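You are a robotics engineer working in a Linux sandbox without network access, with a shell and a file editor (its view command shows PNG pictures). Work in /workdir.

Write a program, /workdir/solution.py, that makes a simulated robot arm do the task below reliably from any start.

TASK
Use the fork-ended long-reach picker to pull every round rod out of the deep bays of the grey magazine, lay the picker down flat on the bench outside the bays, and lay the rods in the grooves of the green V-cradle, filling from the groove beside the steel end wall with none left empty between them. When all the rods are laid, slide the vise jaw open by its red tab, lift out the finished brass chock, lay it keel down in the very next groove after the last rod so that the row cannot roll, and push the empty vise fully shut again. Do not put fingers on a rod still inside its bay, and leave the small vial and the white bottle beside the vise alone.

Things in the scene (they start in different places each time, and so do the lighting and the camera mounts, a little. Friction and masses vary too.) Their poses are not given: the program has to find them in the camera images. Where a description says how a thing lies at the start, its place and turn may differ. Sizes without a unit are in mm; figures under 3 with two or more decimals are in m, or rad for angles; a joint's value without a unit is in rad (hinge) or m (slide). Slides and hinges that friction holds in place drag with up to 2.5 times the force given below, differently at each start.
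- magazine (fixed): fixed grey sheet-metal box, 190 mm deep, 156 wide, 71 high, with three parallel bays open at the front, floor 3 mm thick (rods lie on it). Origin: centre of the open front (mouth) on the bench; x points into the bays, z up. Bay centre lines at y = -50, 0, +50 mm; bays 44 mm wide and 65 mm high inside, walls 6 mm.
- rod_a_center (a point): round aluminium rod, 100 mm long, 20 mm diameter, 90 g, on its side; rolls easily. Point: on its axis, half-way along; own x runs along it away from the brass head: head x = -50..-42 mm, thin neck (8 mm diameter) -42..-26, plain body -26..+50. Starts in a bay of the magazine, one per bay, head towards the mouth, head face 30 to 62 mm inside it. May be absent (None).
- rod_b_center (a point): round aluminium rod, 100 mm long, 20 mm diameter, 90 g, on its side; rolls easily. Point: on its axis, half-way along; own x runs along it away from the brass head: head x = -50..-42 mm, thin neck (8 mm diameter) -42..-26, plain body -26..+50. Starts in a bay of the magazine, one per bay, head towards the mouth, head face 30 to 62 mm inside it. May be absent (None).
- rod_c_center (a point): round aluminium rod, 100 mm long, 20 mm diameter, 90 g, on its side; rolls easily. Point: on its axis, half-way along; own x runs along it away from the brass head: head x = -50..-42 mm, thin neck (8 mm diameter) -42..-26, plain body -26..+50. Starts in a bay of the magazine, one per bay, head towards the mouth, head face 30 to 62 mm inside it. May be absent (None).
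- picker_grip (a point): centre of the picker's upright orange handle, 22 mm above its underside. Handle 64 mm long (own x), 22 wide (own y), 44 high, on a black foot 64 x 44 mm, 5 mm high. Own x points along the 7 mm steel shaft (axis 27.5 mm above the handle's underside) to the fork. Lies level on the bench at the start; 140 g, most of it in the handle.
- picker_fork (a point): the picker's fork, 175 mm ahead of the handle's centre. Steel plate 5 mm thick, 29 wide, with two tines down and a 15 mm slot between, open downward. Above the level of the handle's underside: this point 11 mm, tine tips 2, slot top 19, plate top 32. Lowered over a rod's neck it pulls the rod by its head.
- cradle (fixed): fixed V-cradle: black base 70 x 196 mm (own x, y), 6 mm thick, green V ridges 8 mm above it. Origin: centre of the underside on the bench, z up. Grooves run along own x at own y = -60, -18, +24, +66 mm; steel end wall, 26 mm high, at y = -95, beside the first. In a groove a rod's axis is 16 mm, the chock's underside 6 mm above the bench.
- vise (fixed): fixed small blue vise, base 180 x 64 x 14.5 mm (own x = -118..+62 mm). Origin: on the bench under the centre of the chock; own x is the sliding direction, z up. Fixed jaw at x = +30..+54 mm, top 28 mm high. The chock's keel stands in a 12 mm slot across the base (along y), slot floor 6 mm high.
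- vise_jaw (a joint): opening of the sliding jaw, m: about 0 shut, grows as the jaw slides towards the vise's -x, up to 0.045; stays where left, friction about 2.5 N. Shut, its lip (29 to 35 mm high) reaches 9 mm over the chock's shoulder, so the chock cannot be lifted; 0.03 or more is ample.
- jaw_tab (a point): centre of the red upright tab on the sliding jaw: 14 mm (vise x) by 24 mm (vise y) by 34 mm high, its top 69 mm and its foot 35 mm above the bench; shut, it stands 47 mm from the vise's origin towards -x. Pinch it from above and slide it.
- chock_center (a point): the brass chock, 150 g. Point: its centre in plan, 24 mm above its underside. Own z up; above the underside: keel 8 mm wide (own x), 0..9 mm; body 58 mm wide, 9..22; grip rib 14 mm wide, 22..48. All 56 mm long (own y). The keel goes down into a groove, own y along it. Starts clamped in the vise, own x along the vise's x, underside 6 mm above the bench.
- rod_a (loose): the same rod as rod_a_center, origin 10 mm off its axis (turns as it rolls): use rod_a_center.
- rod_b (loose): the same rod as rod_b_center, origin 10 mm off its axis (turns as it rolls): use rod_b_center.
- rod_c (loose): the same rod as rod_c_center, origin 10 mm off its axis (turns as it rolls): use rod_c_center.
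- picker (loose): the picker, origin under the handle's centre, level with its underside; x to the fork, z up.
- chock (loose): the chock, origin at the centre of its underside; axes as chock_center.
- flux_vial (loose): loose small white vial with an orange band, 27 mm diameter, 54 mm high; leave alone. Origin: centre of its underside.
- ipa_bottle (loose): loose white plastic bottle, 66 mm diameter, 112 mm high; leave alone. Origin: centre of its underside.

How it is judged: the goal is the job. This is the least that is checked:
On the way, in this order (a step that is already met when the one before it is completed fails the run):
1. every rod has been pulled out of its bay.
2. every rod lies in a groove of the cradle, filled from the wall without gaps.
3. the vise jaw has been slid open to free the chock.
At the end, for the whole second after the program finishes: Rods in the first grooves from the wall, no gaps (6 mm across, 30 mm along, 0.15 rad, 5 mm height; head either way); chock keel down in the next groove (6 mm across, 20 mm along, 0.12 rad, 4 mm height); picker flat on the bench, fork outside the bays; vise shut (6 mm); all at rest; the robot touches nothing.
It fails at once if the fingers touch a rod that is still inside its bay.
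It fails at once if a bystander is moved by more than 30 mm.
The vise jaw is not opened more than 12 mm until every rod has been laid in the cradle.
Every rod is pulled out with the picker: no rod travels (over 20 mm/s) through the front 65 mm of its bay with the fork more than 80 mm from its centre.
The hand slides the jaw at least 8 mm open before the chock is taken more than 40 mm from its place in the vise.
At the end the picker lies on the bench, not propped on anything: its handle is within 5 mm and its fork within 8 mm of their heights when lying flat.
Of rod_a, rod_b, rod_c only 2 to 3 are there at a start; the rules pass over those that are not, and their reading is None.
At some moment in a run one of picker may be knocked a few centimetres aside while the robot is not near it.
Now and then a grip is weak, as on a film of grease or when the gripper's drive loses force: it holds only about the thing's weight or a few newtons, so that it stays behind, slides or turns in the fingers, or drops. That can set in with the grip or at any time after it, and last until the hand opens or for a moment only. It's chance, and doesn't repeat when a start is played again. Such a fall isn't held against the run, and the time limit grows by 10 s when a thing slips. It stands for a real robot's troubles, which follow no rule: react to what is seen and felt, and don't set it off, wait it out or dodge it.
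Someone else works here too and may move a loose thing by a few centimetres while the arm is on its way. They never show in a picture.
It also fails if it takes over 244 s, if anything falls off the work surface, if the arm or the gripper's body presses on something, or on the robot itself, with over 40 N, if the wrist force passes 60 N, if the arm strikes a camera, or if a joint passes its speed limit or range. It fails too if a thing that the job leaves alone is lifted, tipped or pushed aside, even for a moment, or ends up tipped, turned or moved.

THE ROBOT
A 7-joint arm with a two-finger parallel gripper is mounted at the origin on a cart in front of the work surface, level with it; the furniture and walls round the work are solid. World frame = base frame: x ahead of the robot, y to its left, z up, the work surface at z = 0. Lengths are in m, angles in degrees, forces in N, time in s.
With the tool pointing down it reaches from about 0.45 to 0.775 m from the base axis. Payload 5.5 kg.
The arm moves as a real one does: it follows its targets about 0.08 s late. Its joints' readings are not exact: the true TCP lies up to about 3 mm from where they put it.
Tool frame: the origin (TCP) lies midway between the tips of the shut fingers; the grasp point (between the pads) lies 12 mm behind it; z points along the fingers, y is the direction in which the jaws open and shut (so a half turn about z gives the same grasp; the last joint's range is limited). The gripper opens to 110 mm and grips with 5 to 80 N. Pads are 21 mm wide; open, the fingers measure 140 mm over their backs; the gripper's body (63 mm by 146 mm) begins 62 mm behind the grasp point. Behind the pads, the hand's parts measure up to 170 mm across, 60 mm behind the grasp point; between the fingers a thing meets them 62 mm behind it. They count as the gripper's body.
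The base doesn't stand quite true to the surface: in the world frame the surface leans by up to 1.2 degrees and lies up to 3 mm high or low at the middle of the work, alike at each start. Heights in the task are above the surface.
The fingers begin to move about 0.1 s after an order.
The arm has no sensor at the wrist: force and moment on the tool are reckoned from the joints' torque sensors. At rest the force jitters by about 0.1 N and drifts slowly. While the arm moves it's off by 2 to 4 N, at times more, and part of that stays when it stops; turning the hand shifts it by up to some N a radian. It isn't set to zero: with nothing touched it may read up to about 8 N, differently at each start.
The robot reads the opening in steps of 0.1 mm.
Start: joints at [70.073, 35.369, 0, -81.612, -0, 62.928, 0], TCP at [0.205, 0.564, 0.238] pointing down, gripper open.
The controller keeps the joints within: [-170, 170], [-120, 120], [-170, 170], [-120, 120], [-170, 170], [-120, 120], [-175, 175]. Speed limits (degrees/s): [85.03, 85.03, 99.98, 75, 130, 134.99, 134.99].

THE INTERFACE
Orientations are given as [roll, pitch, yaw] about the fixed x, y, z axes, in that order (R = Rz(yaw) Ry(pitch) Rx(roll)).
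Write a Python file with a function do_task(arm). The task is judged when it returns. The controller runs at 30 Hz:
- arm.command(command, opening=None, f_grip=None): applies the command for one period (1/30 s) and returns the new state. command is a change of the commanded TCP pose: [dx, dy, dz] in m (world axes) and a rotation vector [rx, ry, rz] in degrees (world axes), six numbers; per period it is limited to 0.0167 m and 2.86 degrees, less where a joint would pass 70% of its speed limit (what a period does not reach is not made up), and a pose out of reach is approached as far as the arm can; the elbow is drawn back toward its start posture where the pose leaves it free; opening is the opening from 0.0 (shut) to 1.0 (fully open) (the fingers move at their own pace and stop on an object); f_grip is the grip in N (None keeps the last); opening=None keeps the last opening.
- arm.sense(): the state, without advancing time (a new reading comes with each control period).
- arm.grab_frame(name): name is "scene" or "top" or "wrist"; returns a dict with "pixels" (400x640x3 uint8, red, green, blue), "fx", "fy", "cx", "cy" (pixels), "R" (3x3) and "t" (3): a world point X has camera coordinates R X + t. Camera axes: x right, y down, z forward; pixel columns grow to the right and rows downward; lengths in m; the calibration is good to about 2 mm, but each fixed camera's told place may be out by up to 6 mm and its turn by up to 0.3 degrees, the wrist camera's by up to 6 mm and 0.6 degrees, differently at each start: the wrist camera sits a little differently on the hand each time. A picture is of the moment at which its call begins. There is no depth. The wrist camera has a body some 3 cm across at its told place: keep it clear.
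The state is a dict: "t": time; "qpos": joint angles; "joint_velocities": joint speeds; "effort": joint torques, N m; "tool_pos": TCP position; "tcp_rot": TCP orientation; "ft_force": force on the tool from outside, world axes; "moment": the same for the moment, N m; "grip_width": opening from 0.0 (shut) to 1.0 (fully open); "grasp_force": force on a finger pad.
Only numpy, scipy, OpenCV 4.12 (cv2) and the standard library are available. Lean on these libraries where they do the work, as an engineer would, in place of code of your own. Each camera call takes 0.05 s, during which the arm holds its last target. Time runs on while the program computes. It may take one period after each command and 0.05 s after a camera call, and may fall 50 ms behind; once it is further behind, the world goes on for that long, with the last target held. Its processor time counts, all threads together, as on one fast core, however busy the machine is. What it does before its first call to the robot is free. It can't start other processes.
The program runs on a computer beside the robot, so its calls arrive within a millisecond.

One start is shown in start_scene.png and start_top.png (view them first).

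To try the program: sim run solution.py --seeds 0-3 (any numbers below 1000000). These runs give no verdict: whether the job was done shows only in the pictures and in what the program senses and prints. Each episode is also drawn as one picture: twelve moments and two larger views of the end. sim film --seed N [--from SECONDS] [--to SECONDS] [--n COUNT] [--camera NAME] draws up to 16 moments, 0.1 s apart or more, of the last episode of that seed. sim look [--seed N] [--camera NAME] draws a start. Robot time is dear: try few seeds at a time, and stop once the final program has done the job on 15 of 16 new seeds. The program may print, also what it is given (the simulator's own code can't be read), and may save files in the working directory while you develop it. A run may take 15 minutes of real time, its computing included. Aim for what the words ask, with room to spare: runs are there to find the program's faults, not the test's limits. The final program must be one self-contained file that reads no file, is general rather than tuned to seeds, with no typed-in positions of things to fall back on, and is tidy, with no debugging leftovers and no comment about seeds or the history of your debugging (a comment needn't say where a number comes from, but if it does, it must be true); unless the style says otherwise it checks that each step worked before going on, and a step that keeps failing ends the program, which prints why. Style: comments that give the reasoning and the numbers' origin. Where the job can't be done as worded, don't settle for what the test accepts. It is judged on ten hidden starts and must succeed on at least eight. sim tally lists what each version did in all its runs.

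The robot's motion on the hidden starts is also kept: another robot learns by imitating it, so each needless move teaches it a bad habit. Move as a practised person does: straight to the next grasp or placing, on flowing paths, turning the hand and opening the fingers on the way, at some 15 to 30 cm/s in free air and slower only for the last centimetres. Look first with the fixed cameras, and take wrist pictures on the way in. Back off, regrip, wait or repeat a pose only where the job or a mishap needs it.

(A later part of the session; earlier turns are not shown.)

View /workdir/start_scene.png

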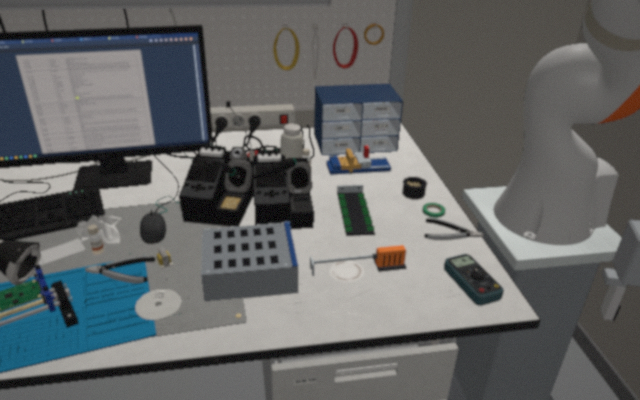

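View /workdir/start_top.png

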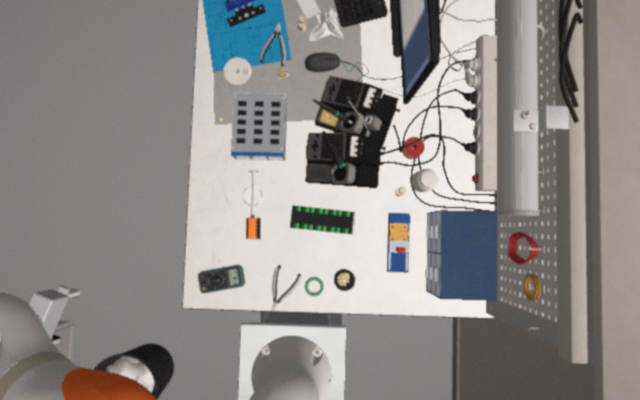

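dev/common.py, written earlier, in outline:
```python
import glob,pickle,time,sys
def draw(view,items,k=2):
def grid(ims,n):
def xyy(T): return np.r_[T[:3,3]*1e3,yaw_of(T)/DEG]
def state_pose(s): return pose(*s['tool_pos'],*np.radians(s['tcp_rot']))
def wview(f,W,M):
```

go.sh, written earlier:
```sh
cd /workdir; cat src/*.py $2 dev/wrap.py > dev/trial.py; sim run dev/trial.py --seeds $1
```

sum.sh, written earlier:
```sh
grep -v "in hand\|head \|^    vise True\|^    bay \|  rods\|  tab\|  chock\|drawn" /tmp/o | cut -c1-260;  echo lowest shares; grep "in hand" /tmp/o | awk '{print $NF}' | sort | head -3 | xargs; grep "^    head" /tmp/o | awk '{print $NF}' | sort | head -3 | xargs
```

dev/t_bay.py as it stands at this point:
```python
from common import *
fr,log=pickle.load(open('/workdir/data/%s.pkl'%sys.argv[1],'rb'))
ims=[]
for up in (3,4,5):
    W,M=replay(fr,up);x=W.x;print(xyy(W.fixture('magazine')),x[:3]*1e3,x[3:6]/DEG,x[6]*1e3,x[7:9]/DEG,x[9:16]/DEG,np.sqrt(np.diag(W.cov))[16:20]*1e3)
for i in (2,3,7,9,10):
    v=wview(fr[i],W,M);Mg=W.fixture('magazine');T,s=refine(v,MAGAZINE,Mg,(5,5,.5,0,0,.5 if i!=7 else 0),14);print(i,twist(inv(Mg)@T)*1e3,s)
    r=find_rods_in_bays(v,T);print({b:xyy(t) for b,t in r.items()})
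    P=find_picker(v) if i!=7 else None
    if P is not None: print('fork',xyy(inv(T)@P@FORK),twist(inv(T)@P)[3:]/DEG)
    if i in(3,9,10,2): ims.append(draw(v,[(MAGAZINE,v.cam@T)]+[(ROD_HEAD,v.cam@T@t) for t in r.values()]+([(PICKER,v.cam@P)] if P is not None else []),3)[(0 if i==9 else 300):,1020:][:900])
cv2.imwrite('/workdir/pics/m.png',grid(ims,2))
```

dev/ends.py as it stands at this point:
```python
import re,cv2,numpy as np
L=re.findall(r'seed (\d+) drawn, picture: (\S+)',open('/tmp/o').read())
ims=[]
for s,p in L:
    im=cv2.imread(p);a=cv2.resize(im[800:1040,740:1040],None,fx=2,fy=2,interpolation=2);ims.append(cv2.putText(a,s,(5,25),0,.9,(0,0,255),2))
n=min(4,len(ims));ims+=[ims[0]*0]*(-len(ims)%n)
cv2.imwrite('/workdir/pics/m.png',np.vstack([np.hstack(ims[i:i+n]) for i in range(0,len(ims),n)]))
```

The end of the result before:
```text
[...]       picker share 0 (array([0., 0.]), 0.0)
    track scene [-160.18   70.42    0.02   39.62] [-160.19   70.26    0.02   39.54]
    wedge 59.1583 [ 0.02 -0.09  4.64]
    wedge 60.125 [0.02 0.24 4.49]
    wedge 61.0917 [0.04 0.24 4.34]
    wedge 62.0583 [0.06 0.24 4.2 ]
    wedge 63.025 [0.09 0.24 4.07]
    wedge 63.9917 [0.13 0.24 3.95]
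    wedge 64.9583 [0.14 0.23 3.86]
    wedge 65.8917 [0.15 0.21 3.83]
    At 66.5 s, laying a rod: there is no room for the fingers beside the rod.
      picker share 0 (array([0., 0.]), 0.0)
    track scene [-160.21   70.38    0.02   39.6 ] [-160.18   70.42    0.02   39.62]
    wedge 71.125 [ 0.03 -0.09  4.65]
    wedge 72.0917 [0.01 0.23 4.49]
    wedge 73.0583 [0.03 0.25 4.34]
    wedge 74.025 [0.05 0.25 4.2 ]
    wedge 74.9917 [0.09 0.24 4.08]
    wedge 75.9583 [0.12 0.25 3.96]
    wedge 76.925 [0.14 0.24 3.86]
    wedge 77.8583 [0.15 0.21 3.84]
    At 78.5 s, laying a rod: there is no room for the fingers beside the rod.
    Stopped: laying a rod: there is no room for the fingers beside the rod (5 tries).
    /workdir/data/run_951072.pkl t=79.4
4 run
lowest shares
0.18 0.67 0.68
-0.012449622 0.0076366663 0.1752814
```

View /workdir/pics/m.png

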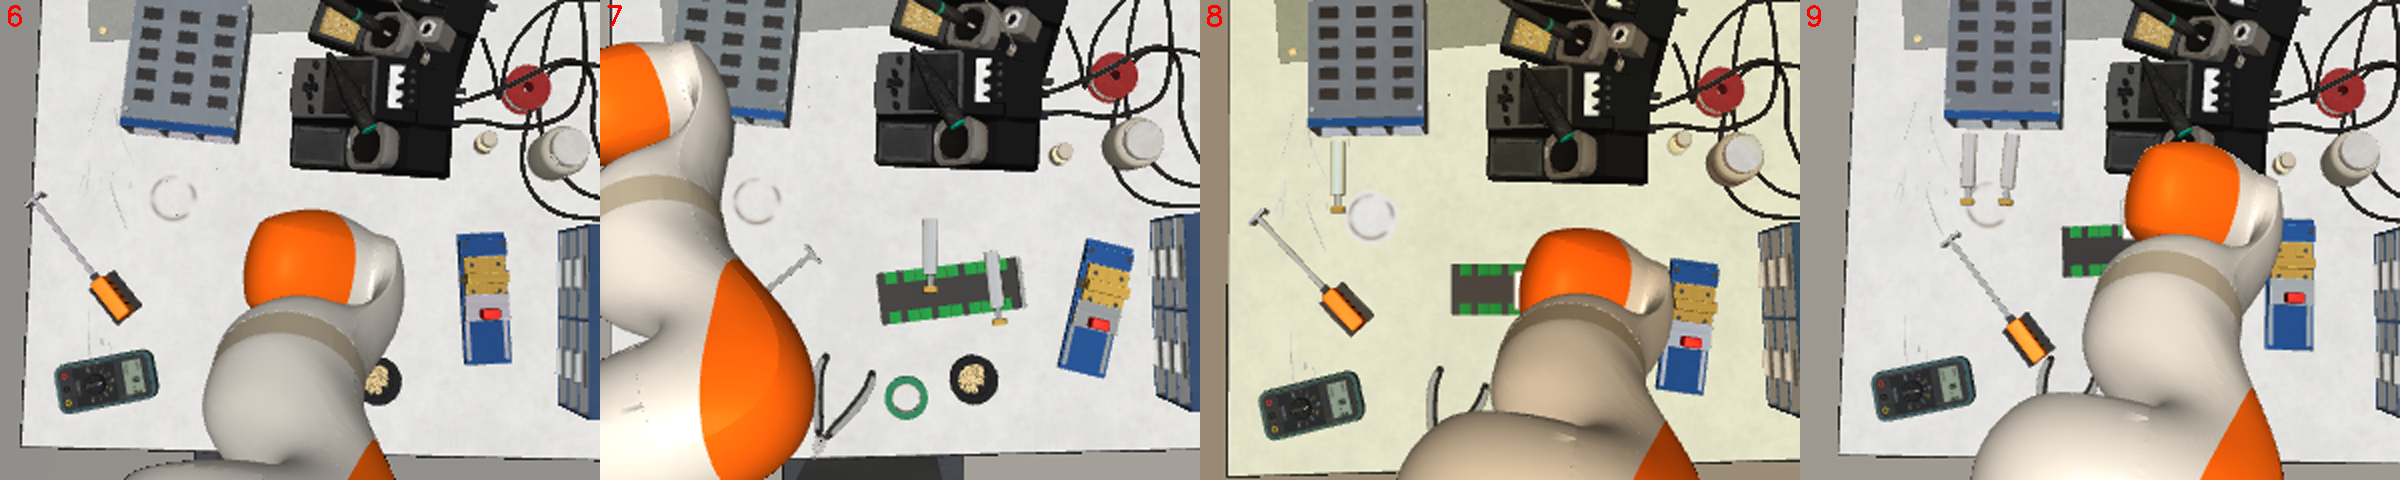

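```bash
cd /workdir; cp /tmp/o /tmp/o_inj1; cp data/run_918896.pkl data/k6.pkl;cp data/run_923200.pkl data/k7.pkl;cp data/run_951072.pkl data/k9.pkl; cat > dev/pick.py <<'E'
from common import *
ims=[]
for a in sys.argv[1:]:
    n,ts=a.split(':');fr,log=pickle.load(open('/workdir/data/%s.pkl'%n,'rb'));w=[(i,f) for i,f in enumerate(fr) if f['name']=='wrist']
    for t in ts.split(','):
        i,f=min(w,key=lambda f:abs(f[1]['state']['t']-float(t)));ims.append(cv2.putText(f['pixels'][...,::-1].copy(),'%s %d %.1f'%(n,i,f['state']['t']),(5,20),0,.7,(0,0,255),2))
cv2.imwrite('/workdir/pics/m.png',grid(ims,3))
E
python3 dev/pick.py k6:47.4,50,52,53,60.5,81 k7:10.5,14,33 k9:29.4,30.8,32; grep "  rods\|in hand\|^seed\|At \|head\|  bay" /tmp/o | cut -c1-170 | grep -v drawn | head -150;  sim film --seed 8 --from 28.9 --to 29.5 --n 6 --camera wrist
```

View /workdir/pics/m.png

```text
seed 6: ran (113.8 s, 0.65 s of it while the program computed)
    bay 0 4 1.0
    bay 1 4 0.89
    bay 2 4 0.83
    bays {0: array([111.97, -49.59]), 1: array([102.  ,  -2.66]), 2: array([79.21, 52.66])}
      in hand 6.4 [ 0.06  0.82  0.49 -0.1  -1.3   0.58] 0.85
      in hand 7.0 [ 0.03 -0.06  0.36 -0.03  0.55  0.1 ] 0.89
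      in hand 8.3 [-0.19 -0.14  0.88 -0.14  2.26  0.38] 0.87
      in hand 8.6 [ 0.96  0.06 -5.23 -0.13 -1.15  0.21] 0.87
    At 8.6 s, pulling out the rods: the fork does not go down over the neck.
    bay 0 4 0.6
    bay 1 4 1.0
    bay 2 4 0.94
    bays {0: array([111.63, -50.53]), 1: array([101.98,  -2.77]), 2: array([79.23, 52.71])}
      in hand 14.6 [-0.47  0.72  0.39 -0.38 -0.06  0.69] 0.68
      in hand 16.0 [-0.33  0.79 -0.1  -0.23 -1.4   0.55] 0.86
      in hand 17.4 [-0.57  0.65  0.97 -0.45  1.54  0.93] 0.86
      in hand 17.7 [-0.47  0.68  0.56 -0.41  0.23  0.75] 0.87
    head 0.0076366663
    At 20.1 s, pulling out the rods: the rod has not come out.
    bay 0 4 0.81
    bay 1 4 1.0
    bay 2 4 0.97
    bays {0: array([ 92.83, -48.9 ]), 1: array([102.29,  -2.8 ]), 2: array([79.6 , 52.74])}
      in hand 27.4 [-0.22  0.81 -0.29 -0.17 -1.35  0.43] 0.85
      in hand 28.0 [ 0.07 -0.02  0.11 -0.    0.13  0.03] 0.86
      in hand 29.2 [ 0.03 -0.05  0.2   0.02  0.47  0.12] 0.87
    head 0.34814847
      in hand 31.4 [ 0.05 -0.02  0.15  0.    0.22  0.05] 0.88
      in hand 32.0 [ 0.06 -0.03  0.11  0.    0.19  0.05] 0.86
      in hand 33.3 [-0.03 -0.13  0.78 -0.15  1.7   0.3 ] 0.87
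      in hand 33.6 [-0.07 -0.05  0.17 -0.05  0.46  0.1 ] 0.87
    head 0.36538386
      in hand 35.9 [ 0.39  0.01  0.19  0.23 -0.91 -0.15] 0.84
      in hand 36.5 [-0.22  0.07 -0.72 -0.05 -0.54 -0.07] 0.87
      in hand 37.6 [-0.27  0.06 -0.77 -0.06 -0.45 -0.07] 0.88
    head 0.38282502
      in hand 39.6 [ 0.17 -0.16  0.28 -0.06  0.06  0.05] 0.86
      in hand 40.3 [-0.26  0.08 -0.81 -0.03 -0.61 -0.07] 0.87
      rods 42.7 0 set() [-61.6 -50.7  10.   -0.5] [-61.2  -2.9  10.   -0. ] [-62.3  56.9  10.    2.4]
      in hand 45.4 [-0.43  1.01 -0.49  0.   -0.11 -0.03] 1.0
    At 45.8 s, laying a rod: it slipped out of the fingers.
    At 46.2 s, laying a rod: the hand met 26 N.
      rods 48.4 1 {0} [ -3. -60.  16.   0.] [-61.4  -2.9  10.   -0.1] [-62.7  56.8  10.    2.5]
      in hand 51.0 [-0.19  0.69  0.08  0.   -0.93  0.03] 0.96
      rods 52.1 1 {0, 2} [ -3. -60.  16.   0.] [ -3.1 -12.3  35.1   0.6] [-63.   56.9  10.    2.6]
    At 52.1 s, laying a rod: the rod does not lie in its groove.
      rods 53.0 1 {2} [-6.6  4.1 15.9 -0.1] [ -4.5 -18.3  15.9   0.5] [-63.   56.9  10.    2.6]
      rods 53.7 1 {2} [-7.3  4.1 15.9 -0.2] [ -4.3 -18.4  15.9   0.4] [-63.   56.9  10.    2.6]
      rods 55.5 2 {0, 1} [-7.3  4.1 15.9 -0.2] [ -4.3 -18.4  15.9   0.4] [-62.8  56.6  10.    2.5]
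      in hand 58.6 [-0.47  1.09 -1.22 -0.    0.56 -0.02] 0.82
      rods 60.2 2 set() [-5.8  5.5 15.9 -0.1] [ -4.5 -18.3  15.9   0. ] [ -3.1 -60.1  15.9   0.2]
      rods 60.7 0 set() [-6.9  3.7 15.9 -0.1] [ -4.4 -18.6  15.9   0.3] [ -2.9 -60.2  15.9   0.1]
    At 69.6 s, laying a rod: there is no room for the fingers beside the rod.
      rods 70.7 0 set() [-6.7  3.6 15.9  0. ] [ -2.8 -18.4  15.9  -0.1] [ -2.8 -60.1  15.9   0. ]
    At 79.7 s, laying a rod: there is no room for the fingers beside the rod.
      rods 80.8 0 set() [-5.1  3.3 18.1  0.3] [ -1.2 -18.4  15.9  -0. ] [ -2.8 -60.1  15.9   0.1]
    At 90.2 s, laying a rod: there is no room for the fingers beside the rod.
      rods 91.4 0 set() [-5.2  3.4 17.9  0.4] [  0.9 -18.3  15.9   0. ] [ -2.8 -60.1  15.9  -0. ]
    At 100.8 s, laying a rod: there is no room for the fingers beside the rod.
      rods 102.0 0 set() [-5.2  3.4 17.9  0.3] [  0.8 -18.2  15.9   0. ] [ -2.8 -60.1  15.9  -0. ]
    At 111.4 s, laying a rod: there is no room for the fingers beside the rod.
seed 7: ran (43.12 s, 0.27 s of it while the program computed)
    bay 0 4 0.95
    bay 1 4 0.94
    bay 2 4 0.97
    bays {0: array([ 89.34, -46.71]), 1: array([105.97,   0.35]), 2: array([87.46, 48.48])}
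      in hand 6.1 [-0.24 -0.02  0.44 -0.37  0.6   0.11] 0.96
      in hand 7.3 [-0.26  0.03  0.34 -0.34  0.57  0.11] 0.96
      in hand 8.4 [-0.25 -0.02  0.36 -0.34  0.66  0.13] 0.95
    head -0.012449622
    At 10.5 s, pulling out the rods: the rod has not come out.
    bay 0 4 1.0
    bay 1 4 1.0
    bay 2 8 0.44
    bays {0: array([ 89.36, -47.24]), 1: array([105.97,   0.45])}
      in hand 17.6 [-0.16  0.01  0.82 -0.36  0.44  0.05] 0.96
      in hand 18.3 [-0.16 -0.01  0.78 -0.34  0.48  0.08] 0.95
      in hand 19.6 [-0.23 -0.03  0.83 -0.33  0.89  0.18] 0.95
    head 0.42877394
      in hand 21.9 [-0.14  0.01  0.86 -0.32  0.47  0.07] 0.96
      in hand 22.5 [-0.13  0.01  0.83 -0.34  0.43  0.06] 0.95
      in hand 23.6 [-0.17 -0.01  0.91 -0.31  0.67  0.12] 0.94
    head 0.41044432
      in hand 25.8 [-0.15  0.03  0.81 -0.32  0.44  0.07] 0.96
      in hand 26.5 [-0.14 -0.01  0.89 -0.32  0.54  0.08] 0.95
      rods 28.9 0 set() [-60.5 -47.6  10.    0.1] [-60.8  -0.2  10.   -0.2] [-36.8  50.5  10.    1.8]
    At 31.8 s, laying a rod: it slipped out of the fingers.
      rods 34.4 1 {0} [ 22.5 -23.3  10.   -1.5] [-60.3  -0.6  10.   -0.1] [-36.9  50.   10.    1.6]
      in hand 37.7 [-0.88  0.41 -1.29 -0.    0.32 -0.02] 0.91
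      rods 39.3 1 {0, 2} [ 22.5 -23.3  10.   -1.5] [ -3.5 -60.   16.    0.2] [-37.4  50.3  10.    1.7]
      rods 41.5 2 {0, 1} [ 22.5 -23.3  10.   -1.5] [ -3.5 -60.   16.    0.2] [-37.   49.3  10.    0.8]
seed 8: stopped at 29.49 s: the force at the wrist passed 60 N (29.49 s, 0.12 s of it while the program computed)
    bay 0 4 1.0
    bay 1 0 0.0
    bay 2 4 0.79
    bays {0: array([108.61, -50.16]), 2: array([85.13, 47.98])}
      in hand 6.0 [-0.19  0.    0.69 -0.41  0.65  0.19] 0.93
      in hand 6.6 [-0.15 -0.01  0.69 -0.38  0.55  0.18] 0.95
      in hand 7.8 [-0.35 -0.01  0.59 -0.4   1.17  0.31] 0.94
      in hand 8.1 [-0.2  -0.01  0.72 -0.39  0.75  0.22] 0.92
    head 0.1752814
      in hand 10.4 [ -3.31   0.4  -30.3    0.15  -9.21  -0.65] 0.67
    At 10.4 s, pulling out the rods: the picker has slipped in the fingers.
    bay 0 4 0.69
    bay 1 0 0.0
    bay 2 4 0.75
    bays {0: array([-50.7 , -51.66]), 2: array([85.1 , 48.13])}
      in hand 17.0 [-0.16  0.07  0.27 -0.4  -0.03  0.01] 0.91
      in hand 17.4 [-0.14  0.07  0.32 -0.42 -0.01  0.01] 0.91
      in hand 18.0 [-0.12  0.05  0.38 -0.39  0.08  0.04] 0.92
    head 0.33491907
      in hand 18.9 [-0.12  0.06  0.37 -0.39  0.05  0.03] 0.92
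      in hand 19.8 [-0.07  0.04  0.41 -0.4   0.08  0.04] 0.92
      in hand 20.9 [-0.04  0.01  0.45 -0.36  0.11  0.06] 0.93
    head 0.3616354
      in hand 23.0 [-0.03  0.02  0.52 -0.38  0.16  0.05] 0.92
      in hand 23.6 [-0.11  0.05  0.36 -0.4   0.05  0.04] 0.92
      rods 26.2 0 set() [-60.4 -50.8  10.    0.2] [-59.4  48.   10.   -0.3]
      in hand 29.0 [-0.89  0.47 -1.67 -0.    1.23  0.3 ] 0.9
seed 9: ran (80.76 s, 0.49 s of it while the program computed)
    bay 0 4 0.93
    bay 1 4 0.96
    bay 2 4 0.94
    bays {0: array([102.85, -47.18]), 1: array([80.39,  0.85]), 2: array([79.6 , 51.95])}
      in hand 6.3 [-0.37  0.1  -0.45 -0.27 -0.85 -0.04] 0.9
      in hand 6.9 [-0.36  0.11 -0.46 -0.25 -0.91 -0.06] 0.9
      in hand 8.1 [-0.5   0.04 -0.27 -0.29 -0.01  0.12] 0.89
      in hand 8.4 [-0.4   0.09 -0.43 -0.26 -0.7  -0.  ] 0.89
    At 10.2 s, pulling out the rods: it slipped out of the fingers.
    bay 0 4 0.27
    bay 1 4 0.92
    bay 2 4 0.91
    bays {1: array([80.64,  0.96]), 2: array([79.64, 52.07])}
      in hand 15.7 [-0.39  0.1  -0.5  -0.26 -0.85 -0.04] 0.9
      in hand 16.5 [-0.34  0.11 -0.45 -0.23 -0.85 -0.03] 0.9
      in hand 17.6 [-0.31  0.06 -0.36 -0.23 -0.75 -0.01] 0.9
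    head 0.4282587
      in hand 19.7 [-0.29  0.06 -0.26 -0.29 -0.7  -0.02] 0.9
      in hand 20.3 [-0.28  0.08 -0.48 -0.21 -1.01 -0.04] 0.9
      in hand 21.4 [-0.29  0.05 -0.36 -0.23 -0.79 -0.02] 0.9
    head 0.41955447
      in hand 23.4 [-0.27  0.04 -0.26 -0.24 -0.7   0.  ] 0.9
      in hand 24.1 [-0.35  0.09 -0.43 -0.22 -0.79 -0.01] 0.9
      rods 26.7 0 set() [-57.2 -48.   10.    1. ] [-59.2  -4.5  10.   -3.8] [-60.3  52.3  10.    0.1]
      in hand 29.2 [  4.38   0.64   5.7    0.   -23.64   0.47] 0.18
      rods 30.8 0 {1, 2} [ 26.2 -59.8  16.    0.6] [-59.   -4.4  10.   -3.8] [-60.2  52.4  10.    0.1]
    At 30.8 s, laying a rod: the rod does not lie in its groove.
      rods 31.8 0 {1, 2} [ 26.7 -59.9  16.    0.7] [-59.   -4.4  10.   -3.8] [-60.2  52.4  10.    0.1]
    At 42.6 s, laying a rod: there is no room for the fingers beside the rod.
picture: /workdir/pics/part_1_8.png
```

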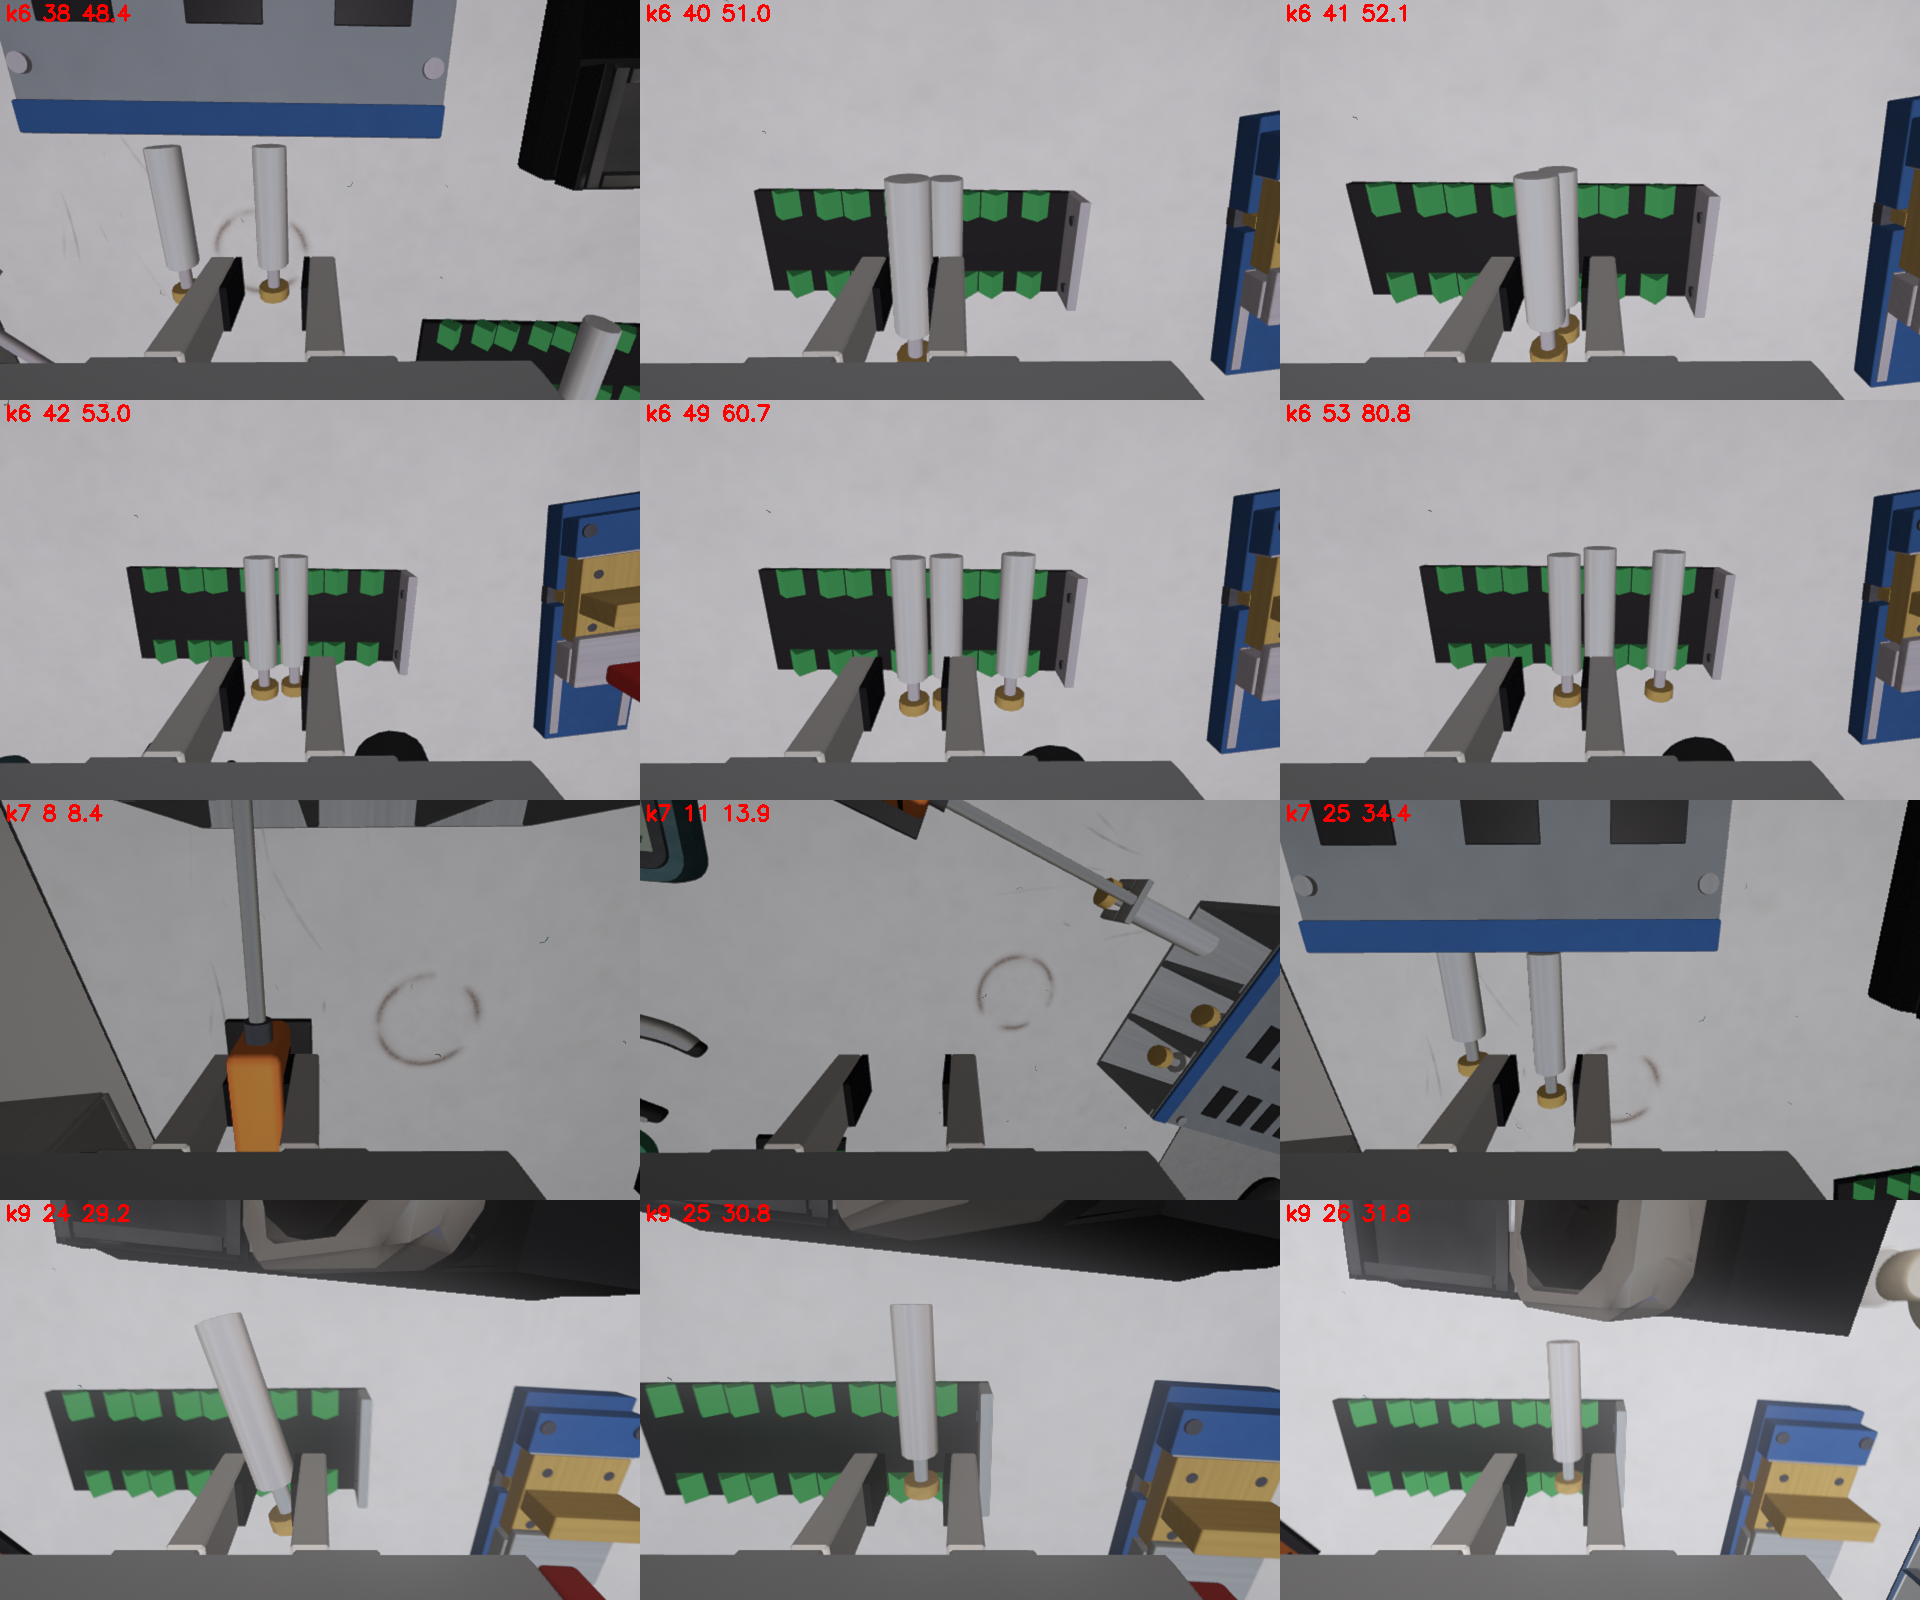

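```bash
cd /workdir; wc -l src/*; cat src/1_models.py src/2_vision.py
```

```bash
cd /workdir; cat src/3_hand.py src/4_find.py
```

```bash
cd /workdir; head -c 29000 src/5_job.py
```

```bash
cd /workdir; tail -c +29001 src/5_job.py; cat dev/go.sh dev/sum.sh dev/inj.py dev/wrap.py dev/common.py dev/show.py dev/pick.py dev/ends.py
```

```text
  156 src/1_models.py
  299 src/2_vision.py
  177 src/3_hand.py
  165 src/4_find.py
  636 src/5_job.py
 1433 total
import copy
import itertools
from collections import deque
from contextlib import suppress

import cv2
import numpy as np
from scipy.linalg import block_diag
from scipy.spatial.transform import Rotation

cv2.setNumThreads(1)                    # all threads' time is charged, so more gain nothing
MM, DEG = 1e-3, np.pi / 180
inv, norm = np.linalg.inv, np.linalg.norm


class Failure(Exception):
    """The job cannot go on; the message says why."""


class Mishap(Exception):
    """A step went wrong in a way that another try may mend."""


class Blocked(Mishap):
    """The hand felt something in its way and has stopped."""


# --------------------------------------------------------------------------- poses
# A pose is a 4x4 matrix, in metres and radians, in the bench's frame unless said otherwise.

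def pose(x=0.0, y=0.0, z=0.0, roll=0.0, pitch=0.0, yaw=0.0):
    T = np.eye(4)
    T[:3, :3] = Rotation.from_euler("xyz", (roll, pitch, yaw)).as_matrix()
    T[:3, 3] = x, y, z
    return T


def nudge(v):
    """The pose of a shift v[:3] and a rotation vector v[3:]."""
    T = np.eye(4)
    T[:3, :3] = cv2.Rodrigues(np.array(v[3:], float))[0]
    T[:3, 3] = v[:3]
    return T


def twist(T):
    """The inverse of nudge."""
    return np.r_[T[:3, 3], Rotation.from_matrix(T[:3, :3]).as_rotvec()]


def apply(T, points):
    return np.asarray(points) @ T[:3, :3].T + T[:3, 3]


def raised(T, dz):
    return pose(z=dz) @ T


def yaw_of(T):
    return np.arctan2(T[1, 0], T[0, 0])


def wrap(angle, about=0.0, period=2 * np.pi):
    return about + (angle - about + period / 2) % period - period / 2


# --------------------------------------------------------------------------- shapes
# A shape is a list of convex parts (corners, colour), a later part hiding the earlier ones.
# Colour None marks a part that only hides. Sizes are in mm and come from the task, except
# those called "measured", which were taken from wrist pictures.

def box(x, y, z, radius=0.0):
    corners = np.array(list(itertools.product(x, y, z)), float)
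    if radius:
        out = np.sign(corners - corners.mean(0))[:, None]
        ways = np.array(list(itertools.product((0, 1), repeat=3))[1:], float)
        ways /= norm(ways, axis=1, keepdims=True)
        corners = (corners[:, None] + radius * out * (ways - 1)).reshape(-1, 3)
    return corners * MM


def cylinder(x, radius, z=0.0):
    """A cylinder along x with its axis at height z."""
    turns = np.linspace(0, 2 * np.pi, 20, endpoint=False)
    return np.array([(end, radius * np.cos(a), z + radius * np.sin(a))
                     for end in x for a in turns]) * MM


def moved(shape, T):
    return [(apply(T, corners), colour) for corners, colour in shape]


BAYS = np.array([-50, 0, 50]) * MM
GROOVES = np.array([-60, -18, 24, 66]) * MM
FORK = pose(x=175 * MM)                 # under the fork, level with the handle's underside
TAB_X = -47 * MM

# The magazine is known by its roof's fifteen painted vents and blue front strip (measured).
MAGAZINE = ([(box((x - 8.5, x + 8.5), (y - 13, y + 13), (71, 71)), "dark")
             for x in range(45, 158, 28) for y in BAYS / MM]
            + [(box((0, 11.5), (-78, 78), (71, 72.5)), "blue")])
MAGAZINE_HULL = box((0, 190), (-78, 78), (0, 72.5))

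# The ridges (measured) stand in two rows, 12.75 mm to either side of each groove.
CRADLE = ([(box((-35, 35), (-98, 98), (0, 6)), "dark")]
          + [(np.array([(x, y + dy, z) for x in row for dy, z in ((-8.5, 6), (0, 14), (8.5, 6))]) * MM,
              "green")
             for row in ((-34.5, -19), (19, 34.5))
             for groove in GROOVES / MM for y in (groove - 12.75, groove + 12.75)]
          + [(box((-35, 35), (-98, -93.5), (0, 26)), "steel")])

# The handle's rounding and the shaft's collar are measured.
SHAFT = [(cylinder((39, 172.5), 3.5, 27.5), "steel")]
PICKER = ([(box((-32, 32), (-22, 22), (0, 5)), "dark")]
          + [(box((172.5, 177.5), (s * 7.5, s * 14.5), (2, 32)), "steel") for s in (-1, 1)]
          + [(box((172.5, 177.5), (-14.5, 14.5), (19, 32)), "steel")] + SHAFT
          + [(box((-32, 32), (-11, 11), (2, 44), radius=4), "yellow"),
             (cylinder((32, 39), 5.5, 27.5), None)])
HANDLE_HULL = box((-36, 36), (-15, 15), (0, 48))

ROD_HEAD = [(cylinder((-50, -42), 10), "yellow")]
ROD = [(cylinder((-42, -26), 4), None), (cylinder((-26, 50), 10), "steel")] + ROD_HEAD
ROD_HULL = cylinder((-52, 52), 12)

CHOCK = [(box((-4, 4), (-28, 28), (0, 9)), "yellow"),
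         (box((-29, 29), (-28, 28), (9, 22)), "yellow"),
         (box((-7, 7), (-28, 28), (22, 48)), "yellow")]
CHOCK_HULL = box((-31, 31), (-30, 30), (0, 50))
CHOCK_SEAT = pose(z=6 * MM)             # in the vise and in a groove alike

TAB = [(box((-7, 7), (-12, 12), (35, 69), radius=3), "red")]
# The chock's place along the slot varies and the jaw moves, so here they only hide the base.
VISE = [(box((-118, 62), (-32, 32), (0, 14.5)), "blue"),
        (box((30, 54), (-30, 30), (14.5, 28)), "blue"),
        (box((-57, 29), (-32, 32), (14.5, 35)), None),
        (box((-56, 7), (-32, 32), (35, 60)), None)]


# The hand's frame is the tool's turned over about x: the origin at the fingertips, z up along
# the hand, the jaws along y and the camera on the -x side.

def pads(gap):
    """The black finger pads (thickness and length measured)."""
    half = gap / MM / 2 - 0.1
    return [(box((-10.4, 10.4), (s * half, s * (half + 2.8)), (0, 26.3)), "dark") for s in (-1, 1)]


def hand_hulls(gap):
    """Hulls round the fingers and the gripper's body, a little larger than in the pictures."""
    half = gap / MM / 2
    fingers = [np.vstack([box((-11.5, 11.5), (s * (half - 0.5), s * (half + 13)), (-0.5, -0.5)),
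                          box((-12, 12), (s * (half - 0.5), s * (half + 19)), (68, 68))])
               for s in (-1, 1)]
    return fingers + [box((-26, 26), (-75, 75), (74, 100))]


# --------------------------------------------------------------------------- pictures

# Ranges of hue (degrees) and the least saturation by which things are first spotted.
# Orange and brass overlap as the light changes, so both are "yellow" and shape tells them apart.
HUES = {"yellow": (11, 55, 0.25), "blue": (200, 240, 0.33), "green": (105, 155, 0.25)}
# For outlines: the weights of red, green and blue in a measure that falls on leaving a part.
CONTRAST = {"yellow": (0.9, 0, -0.9), "red": (0.7, -0.7, 0), "blue": (-0.8, 0, 0.8),
            "green": (-0.5, 1.0, -0.5), "dark": (-0.4, -0.4, -0.4), "steel": (0.7, 0.7, 0.7)}


class View:
    """One picture, white-balanced on the bench, which is the largest light thing in it."""

    def __init__(self, frame):
        sample = frame["pixels"][::8, ::8].reshape(-1, 3).astype(np.float32)
        order = np.argsort(sample.sum(1))
        white = np.median(sample[order[int(0.80 * len(order)):int(0.95 * len(order))]], axis=0)
        self.rgb = cv2.transform(frame["pixels"].astype(np.float32), np.diag(1 / (white + 1)))
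        self.hsv = None
        self.focal = np.array([frame["fx"], frame["fy"]])
        self.centre = np.array([frame["cx"], frame["cy"]])
        self.told = np.eye(4)           # world to camera, as the robot tells it
        self.told[:3, :3], self.told[:3, 3] = frame["R"], frame["t"]
        self.cam = self.told            # bench to camera, as well as it is known
        self.hidden = np.zeros(self.rgb.shape[:2], np.uint8)

    def project(self, points):
        """Pixels of points given in the camera's frame."""
        return points[:, :2] / np.maximum(points[:, 2:], 0.01) * self.focal + self.centre

    def paint(self, image, points, value):
        hull = cv2.convexHull(np.round(self.project(points)).astype(np.int32))
        cv2.fillConvexPoly(image, hull, value)

    def without(self, T, hull):
        """This view, with what a convex thing at T covers left out of all searches."""
        view = copy.copy(self)
        view.hidden = self.hidden.copy()
        self.paint(view.hidden, apply(self.cam @ T, hull), 255)
        return view

    def sample(self, image, points):
        """The values of an image of this view's size at points of the bench's frame."""
        pixels = self.project(apply(self.cam, points)).astype(np.float32)
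        return cv2.remap(image, pixels[None], None, cv2.INTER_LINEAR)[0]

    def on_plane(self, pixels, z, frame=np.eye(4)):
        """Where the pixels' rays meet the plane at height z of a frame, as x and y in it."""
        back = inv(self.cam @ frame)
        rays = np.c_[(pixels - self.centre) / self.focal, np.ones(len(pixels))] @ back[:3, :3].T
        return back[:2, 3] + rays[:, :2] * (z - back[2, 3]) / np.minimum(rays[:, 2:], -0.05)

    def mask(self, colour):
        if self.hsv is None:
            self.hsv = cv2.cvtColor(self.rgb, cv2.COLOR_RGB2HSV)
        low, high, saturation = HUES[colour]
        return cv2.inRange(self.hsv, (low, saturation, 0.2), (high, 1.0, 9.0)) & ~self.hidden

    def blobs(self, colour, z, length, width, join=0):
        """Centre and direction of each patch of a colour at height z whose length and width
        lie in the given ranges (mm). Patches up to `join` pixels apart count as one."""
        mask = self.mask(colour)
        if join:
            mask = cv2.morphologyEx(mask, cv2.MORPH_CLOSE, np.ones((join, join), np.uint8))
        found = []
        for contour in cv2.findContours(mask, cv2.RETR_EXTERNAL, cv2.CHAIN_APPROX_SIMPLE)[0]:
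            outline = self.on_plane(contour[:, 0], z).astype(np.float32)
            centre, (a, b), angle = cv2.minAreaRect(outline / MM)
            if a < b:
                a, b, angle = b, a, angle + 90
            centre = np.array(centre) * MM
            if length[0] < a < length[1] and width[0] < b < width[1] and 0.25 < norm(centre) < 0.85:
                found.append((centre, angle * DEG))
        return found


class Outline:
    """Points on the visible outlines of a shape posed at T in the camera's frame, and how
    strong an edge of the right colour the picture has up to `reach` pixels across each."""

    def __init__(self, view, shape, T, reach):
        height, width = view.hidden.shape
        owner = np.zeros((height, width), np.uint8)
        starts, ends, parts = [], [], []
        for k, (corners, colour) in enumerate(shape, 1):
            pixels = view.project(apply(T, corners)).astype(np.float32)
            hull = cv2.convexHull(pixels, returnPoints=False)[:, 0]
            cv2.fillConvexPoly(owner, np.round(pixels[hull]).astype(np.int32), k)
            if colour:
                starts.append(corners[hull])
                ends.append(corners[np.roll(hull, -1)])
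                parts.append(np.full(len(hull), k))
        start, end, part = np.vstack(starts), np.vstack(ends), np.concatenate(parts)
        owner |= view.hidden

        # A point every 3 pixels along each side.
        run = view.project(apply(T, end)) - view.project(apply(T, start))
        length = norm(run, axis=1) + 1e-9
        count = np.clip(np.round(length / 3), 0, 60).astype(int)
        side = np.repeat(np.arange(len(count)), count)
        along = (np.arange(len(side)) - np.repeat(np.cumsum(count) - count, count) + 0.5) / count[side]
        points = start[side] + along[:, None] * (end - start)[side]
        normals = (run[:, ::-1] * (1, -1) / length[:, None])[side]
        pixels, part = view.project(apply(T, points)), part[side]

        # Keep those in the picture, not behind a later part and not against their own colour.
        colours = np.array([""] + [str(colour) for _, colour in shape] + [""] * (255 - len(shape)))
        limit = (width - 1, height - 1)
        outer, inner = (owner[tuple(np.clip(np.round(pixels + d * normals), 0, limit).astype(int).T[::-1])]
                        for d in (2, -1.5))
        keep = ((pixels > 3).all(1) & (pixels < np.subtract(limit, 3)).all(1) & (outer <= part)
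                & (inner <= part) & ((colours[outer] != colours[part]) | (outer == part)))
        self.points, self.normals, self.pixels = points[keep], normals[keep], pixels[keep]
        self.reach = reach
        self.edge = np.zeros((0, 2 * reach + 1))
        if not keep.any():
            return

        colour = colours[part[keep]]
        steps = np.arange(-reach - 1, reach + 2)[None, :, None]
        grid = (self.pixels[:, None] + steps * self.normals[:, None]).astype(np.float32)
        rgb = cv2.remap(view.rgb, grid, None, cv2.INTER_LINEAR, borderMode=cv2.BORDER_REPLICATE)
        level = np.einsum("nsc,nc->ns", rgb, np.array([CONTRAST[c] for c in colour]))
        # Dividing by the brightness makes a colour's measure the same on lit and shaded faces.
        tinted = (colour != "dark") & (colour != "steel")
        level[tinted] /= rgb[tinted].mean(2) + 0.25
        self.edge = level[:, :-2] - level[:, 2:]
        # Steel may be lighter or darker than what is behind it.
        self.edge[colour == "steel"] = np.abs(self.edge[colour == "steel"])

    def best_shift(self):
        """The shift in the picture that puts most of the outline on edges, and that share."""
        if len(self.points) < 8:
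            return np.zeros(2), 0.0
        every = slice(None, None, 1 + len(self.points) // 150)
        vote = cv2.dilate(np.clip(self.edge[every] / 0.2, 0, 1), np.ones((1, 3), np.uint8))
        span = np.arange(-self.reach, self.reach + 1, 1 + self.reach // 10)
        shifts = np.array([s for s in itertools.product(span, span) if np.hypot(*s) <= self.reach])
        column = np.round(self.normals[every] @ shifts.T).astype(int) + self.reach
        share = np.take_along_axis(vote, column, 1).mean(0)
        best = np.argmax(share - 0.002 * norm(shifts, axis=1))
        return shifts[best], share[best]

    def offsets(self, shift, window):
        """For each point the distance to its edge near `shift`, and whether it has one."""
        steps = np.arange(-self.reach, self.reach + 1)
        away = np.abs(steps - (self.normals @ shift)[:, None]) / window
        peak = np.argmax(np.where(away <= 1, self.edge * (1 - 0.3 * away), -1), 1)
        peak = np.clip(peak, 1, 2 * self.reach - 1)
        before, at, after = (self.edge[np.arange(len(peak)), peak + d] for d in (-1, 0, 1))
        bend = np.minimum(before - 2 * at + after, -1e-6)
        return steps[peak] + np.clip((before - after) / (2 * bend), -1, 1), at > 0.1


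def fit(view, shape, place, x0, cov, reach):
    """Refine the numbers x, given their prior (x0, cov), so that the shape, posed at place(x)
    in the camera's frame, meets the picture's edges, up to `reach` pixels away at first.
    Returns x, its covariance and the share of the visible outline that then lies on edges."""
    x, prior = np.array(x0, float), inv(cov)
    T = place(x)
    slopes = np.array([(place(x + step) - T)[:3] / 1e-5 for step in 1e-5 * np.eye(len(x))])
    for stage, window in enumerate((4, 3, 2)):
        outline = Outline(view, shape, T, window + 1 if stage else max(reach, window + 1))
        if len(outline.points) < 8:
            return x0, cov, 0.0
        shift = np.zeros(2) if stage else outline.best_shift()[0]
        offset, seen = outline.offsets(shift, window)
        # The rate at which each point's pixel moves along its normal with each number.
        p, n = apply(T, outline.points), outline.normals * view.focal
        rate = np.c_[n, -(n * p[:, :2]).sum(1) / p[:, 2]] / p[:, 2:]
        lever = rate[:, :, None] * np.c_[outline.points, np.ones(len(p))][:, None]
        J = lever.reshape(-1, 12) @ slopes.reshape(-1, 12).T
        miss = offset - outline.normals @ shift
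        for _ in range(3):
            # Edges are good to half a pixel, but neighbours err alike: 40 at most count as new.
            weight = seen / (1 + (miss / (0.35 * window)) ** 2) / 0.5 ** 2 * min(1, 40 / len(p))
            information = prior + J.T @ (weight[:, None] * J)
            step = np.linalg.solve(information, J.T @ (weight * offset) + prior @ (x0 - x))
            miss = offset - J @ step
        x = x + step
        T = place(x)
    return x, inv(information), np.mean(seen & (np.abs(miss) < 1.2))


def refine(view, shape, T, slack, reach):
    """Fit a thing's pose; `slack` is how far it may be from T along and about its own axes
    (mm, degrees). Returns the pose and the share of its outline that was found."""
    sigma = (np.array(slack) + 0.01) * np.repeat((MM, DEG), 3)
    base = view.cam @ T
    x, _, share = fit(view, shape, lambda v: base @ nudge(v), np.zeros(6), np.diag(sigma ** 2), reach)
    return T @ nudge(x), share


def likeliest(view, shape, guesses, slack, reach):
    """Refine the guesses that fit the picture best, and return the best result and its share."""
    ranked = sorted(guesses, key=lambda T: -Outline(view, shape, view.cam @ T, reach).best_shift()[1])
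    fits = [refine(view, shape, T, slack, reach) for T in ranked[:2]]
    return max(fits, key=lambda f: f[1], default=(None, 0.0))


ON_BENCH = (15, 15, 0, 0, 0, 10)        # the slack of a thing that stands flat on the bench


def both_ways(blobs):
    """The two poses whose y runs along each long patch."""
    return [pose(*centre, yaw=angle + turn) for centre, angle in blobs for turn in (-np.pi / 2, np.pi / 2)]


def spot_fixtures(top, scene):
    """Rough poses (good to about 1 cm) of the magazine, the cradle and the vise."""
    strips = top.blobs("blue", 71 * MM, (130, 180), (3, 25))
    ridges = top.blobs("green", 10 * MM, (140, 190), (50, 85), join=17)
    # Two ends of the vise's blue base show, about 135 mm apart; the chock is by the one at x = 46 mm.
    ends = [centre for centre, _ in top.blobs("blue", 15 * MM, (35, 90), (18, 75))]
    vises = [pose(*a, yaw=np.arctan2(*(a - b)[::-1])) @ pose(x=-46 * MM)
             for a, b in itertools.permutations(ends, 2) if 110 * MM < norm(a - b) < 160 * MM]
    brass = top.mask("yellow")
    guesses = {"magazine": (MAGAZINE, [T @ pose(x=-6 * MM) for T in both_ways(strips)]),
               "cradle": (CRADLE, [T @ pose(y=-3 * MM) for T in both_ways(ridges)]),
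               "vise": (VISE, [T for T in vises if top.sample(brass, apply(T, [(0, 0, 35 * MM)]))[0]])}
    found = {}
    for name, (shape, poses) in guesses.items():
        found[name], share = likeliest(top, shape, poses, ON_BENCH, 5)
        if share < 0.3:
            raise Failure(f"the top camera does not show the {name}")

    # From above the cradle looks the same both ways round. The scene camera sees the wall's face:
    # a grey that differs from what is behind it, the bench at the far end and the base at the near.
    seen, _ = refine(scene, CRADLE[:-1], found["cradle"], (10, 10, 2, 0, 0, 1), 8)
    base = scene.sample(scene.rgb, apply(seen, [(0, 0, 6 * MM)])).mean()
    face = np.array([(x, -94, z) for x in range(-24, 25, 6) for z in (12, 16, 20)]) * MM

    def wall_shows(turn):
        rgb = scene.sample(scene.rgb, apply(seen @ turn, face))
        behind = 1.0 if inv(scene.cam @ seen @ turn)[1, 3] > 0 else base
        return np.median(np.abs(rgb.mean(1) - behind) * (np.ptp(rgb, axis=1) < 0.15))

    found["cradle"] = found["cradle"] @ max((np.eye(4), pose(y=6 * MM, yaw=np.pi)), key=wall_shows)
    return found


class World:
    """What is fixed but not told exactly, in one Kalman filter fed by wrist pictures. Its numbers:
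    the wrist camera's mounting error (6), the bench's height and lean (3), the joints' offsets (7)
    and each fixture's x, y, z and turn."""
    SLOT = {"magazine": 16, "cradle": 20, "vise": 24}

    def __init__(self, fixtures):
        self.middle = np.mean([T[:3, 3] for T in fixtures.values()], axis=0) * (1, 1, 0)
        self.x = np.r_[np.zeros(16), np.ravel([(*fixtures[name][:2, 3], 0, yaw_of(fixtures[name]))
                                               for name in self.SLOT])]
        # Deviations of about 60% of the task's bounds; 0.15 degrees a joint make its 3 mm at the TCP.
        sigma = ([3.5 * MM] * 3 + [0.35 * DEG] * 3 + [2 * MM, 0.7 * DEG, 0.7 * DEG] + [0.15 * DEG] * 7
                 + [4 * MM, 4 * MM, 0.3 * MM, 2.5 * DEG] * 3)
        self.cov = np.diag(np.square(sigma))
        for axis in (0, 1):             # the top camera's error shifts all the fixtures alike
            shared = np.add(list(self.SLOT.values()), axis)
            self.cov[np.ix_(shared, shared)] += (7 * MM) ** 2
        self.known = set()              # the fixtures that the wrist camera has confirmed

    def to_robot(self, screws, x=None):
        """From the bench's frame to the one the robot believes in, at the posture of `screws`."""
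        x = self.x if x is None else x
        bench = nudge((0, 0, 0, x[7], x[8], 0))
        bench[:3, 3] = self.middle - bench[:3, :3] @ self.middle + (0, 0, x[6])
        return nudge(-screws @ x[9:16]) @ bench

    def fixture(self, name, x=None):
        *place, yaw = (self.x if x is None else x)[self.SLOT[name]:][:4]
        return nudge((*place, 0, 0, yaw))

    def aim(self, view):
        """Give a wrist picture the best known poses of its camera and of the hand."""
        view.cam = nudge(self.x[:6]) @ view.told @ self.to_robot(view.screws)
        view.hand = inv(view.cam) @ nudge(self.x[:6]) @ view.mount

    def learn_mount(self, view, gap):
        """The pads are at known places on the hand, so their picture shows the camera's."""
        x, cov, share = fit(view, pads(gap), lambda v: nudge(v[:6]) @ view.mount, self.x, self.cov, 24)
        if share > 0.7:
            self.x, self.cov = x, cov

    def learn(self, view, name, shape, reach=16):
        """Update from a fixture's outline, and say if it was found. Six more numbers allow for
        whatever else is wrong with the camera's pose in this one picture."""
        n = len(self.x)
        x, cov, share = fit(
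            view, shape,
            lambda v: (nudge(v[:6] + v[n:]) @ view.told @ self.to_robot(view.screws, v)
                       @ self.fixture(name, v)),
            np.r_[self.x, np.zeros(6)],
            block_diag(self.cov, np.diag(np.repeat((0.25 * MM, 0.04 * DEG), 3) ** 2)), reach)
        if share > 0.6:
            self.x, self.cov = x[:n], cov[:n, :n]
            self.known.add(name)
            self.aim(view)
        return share > 0.6
```

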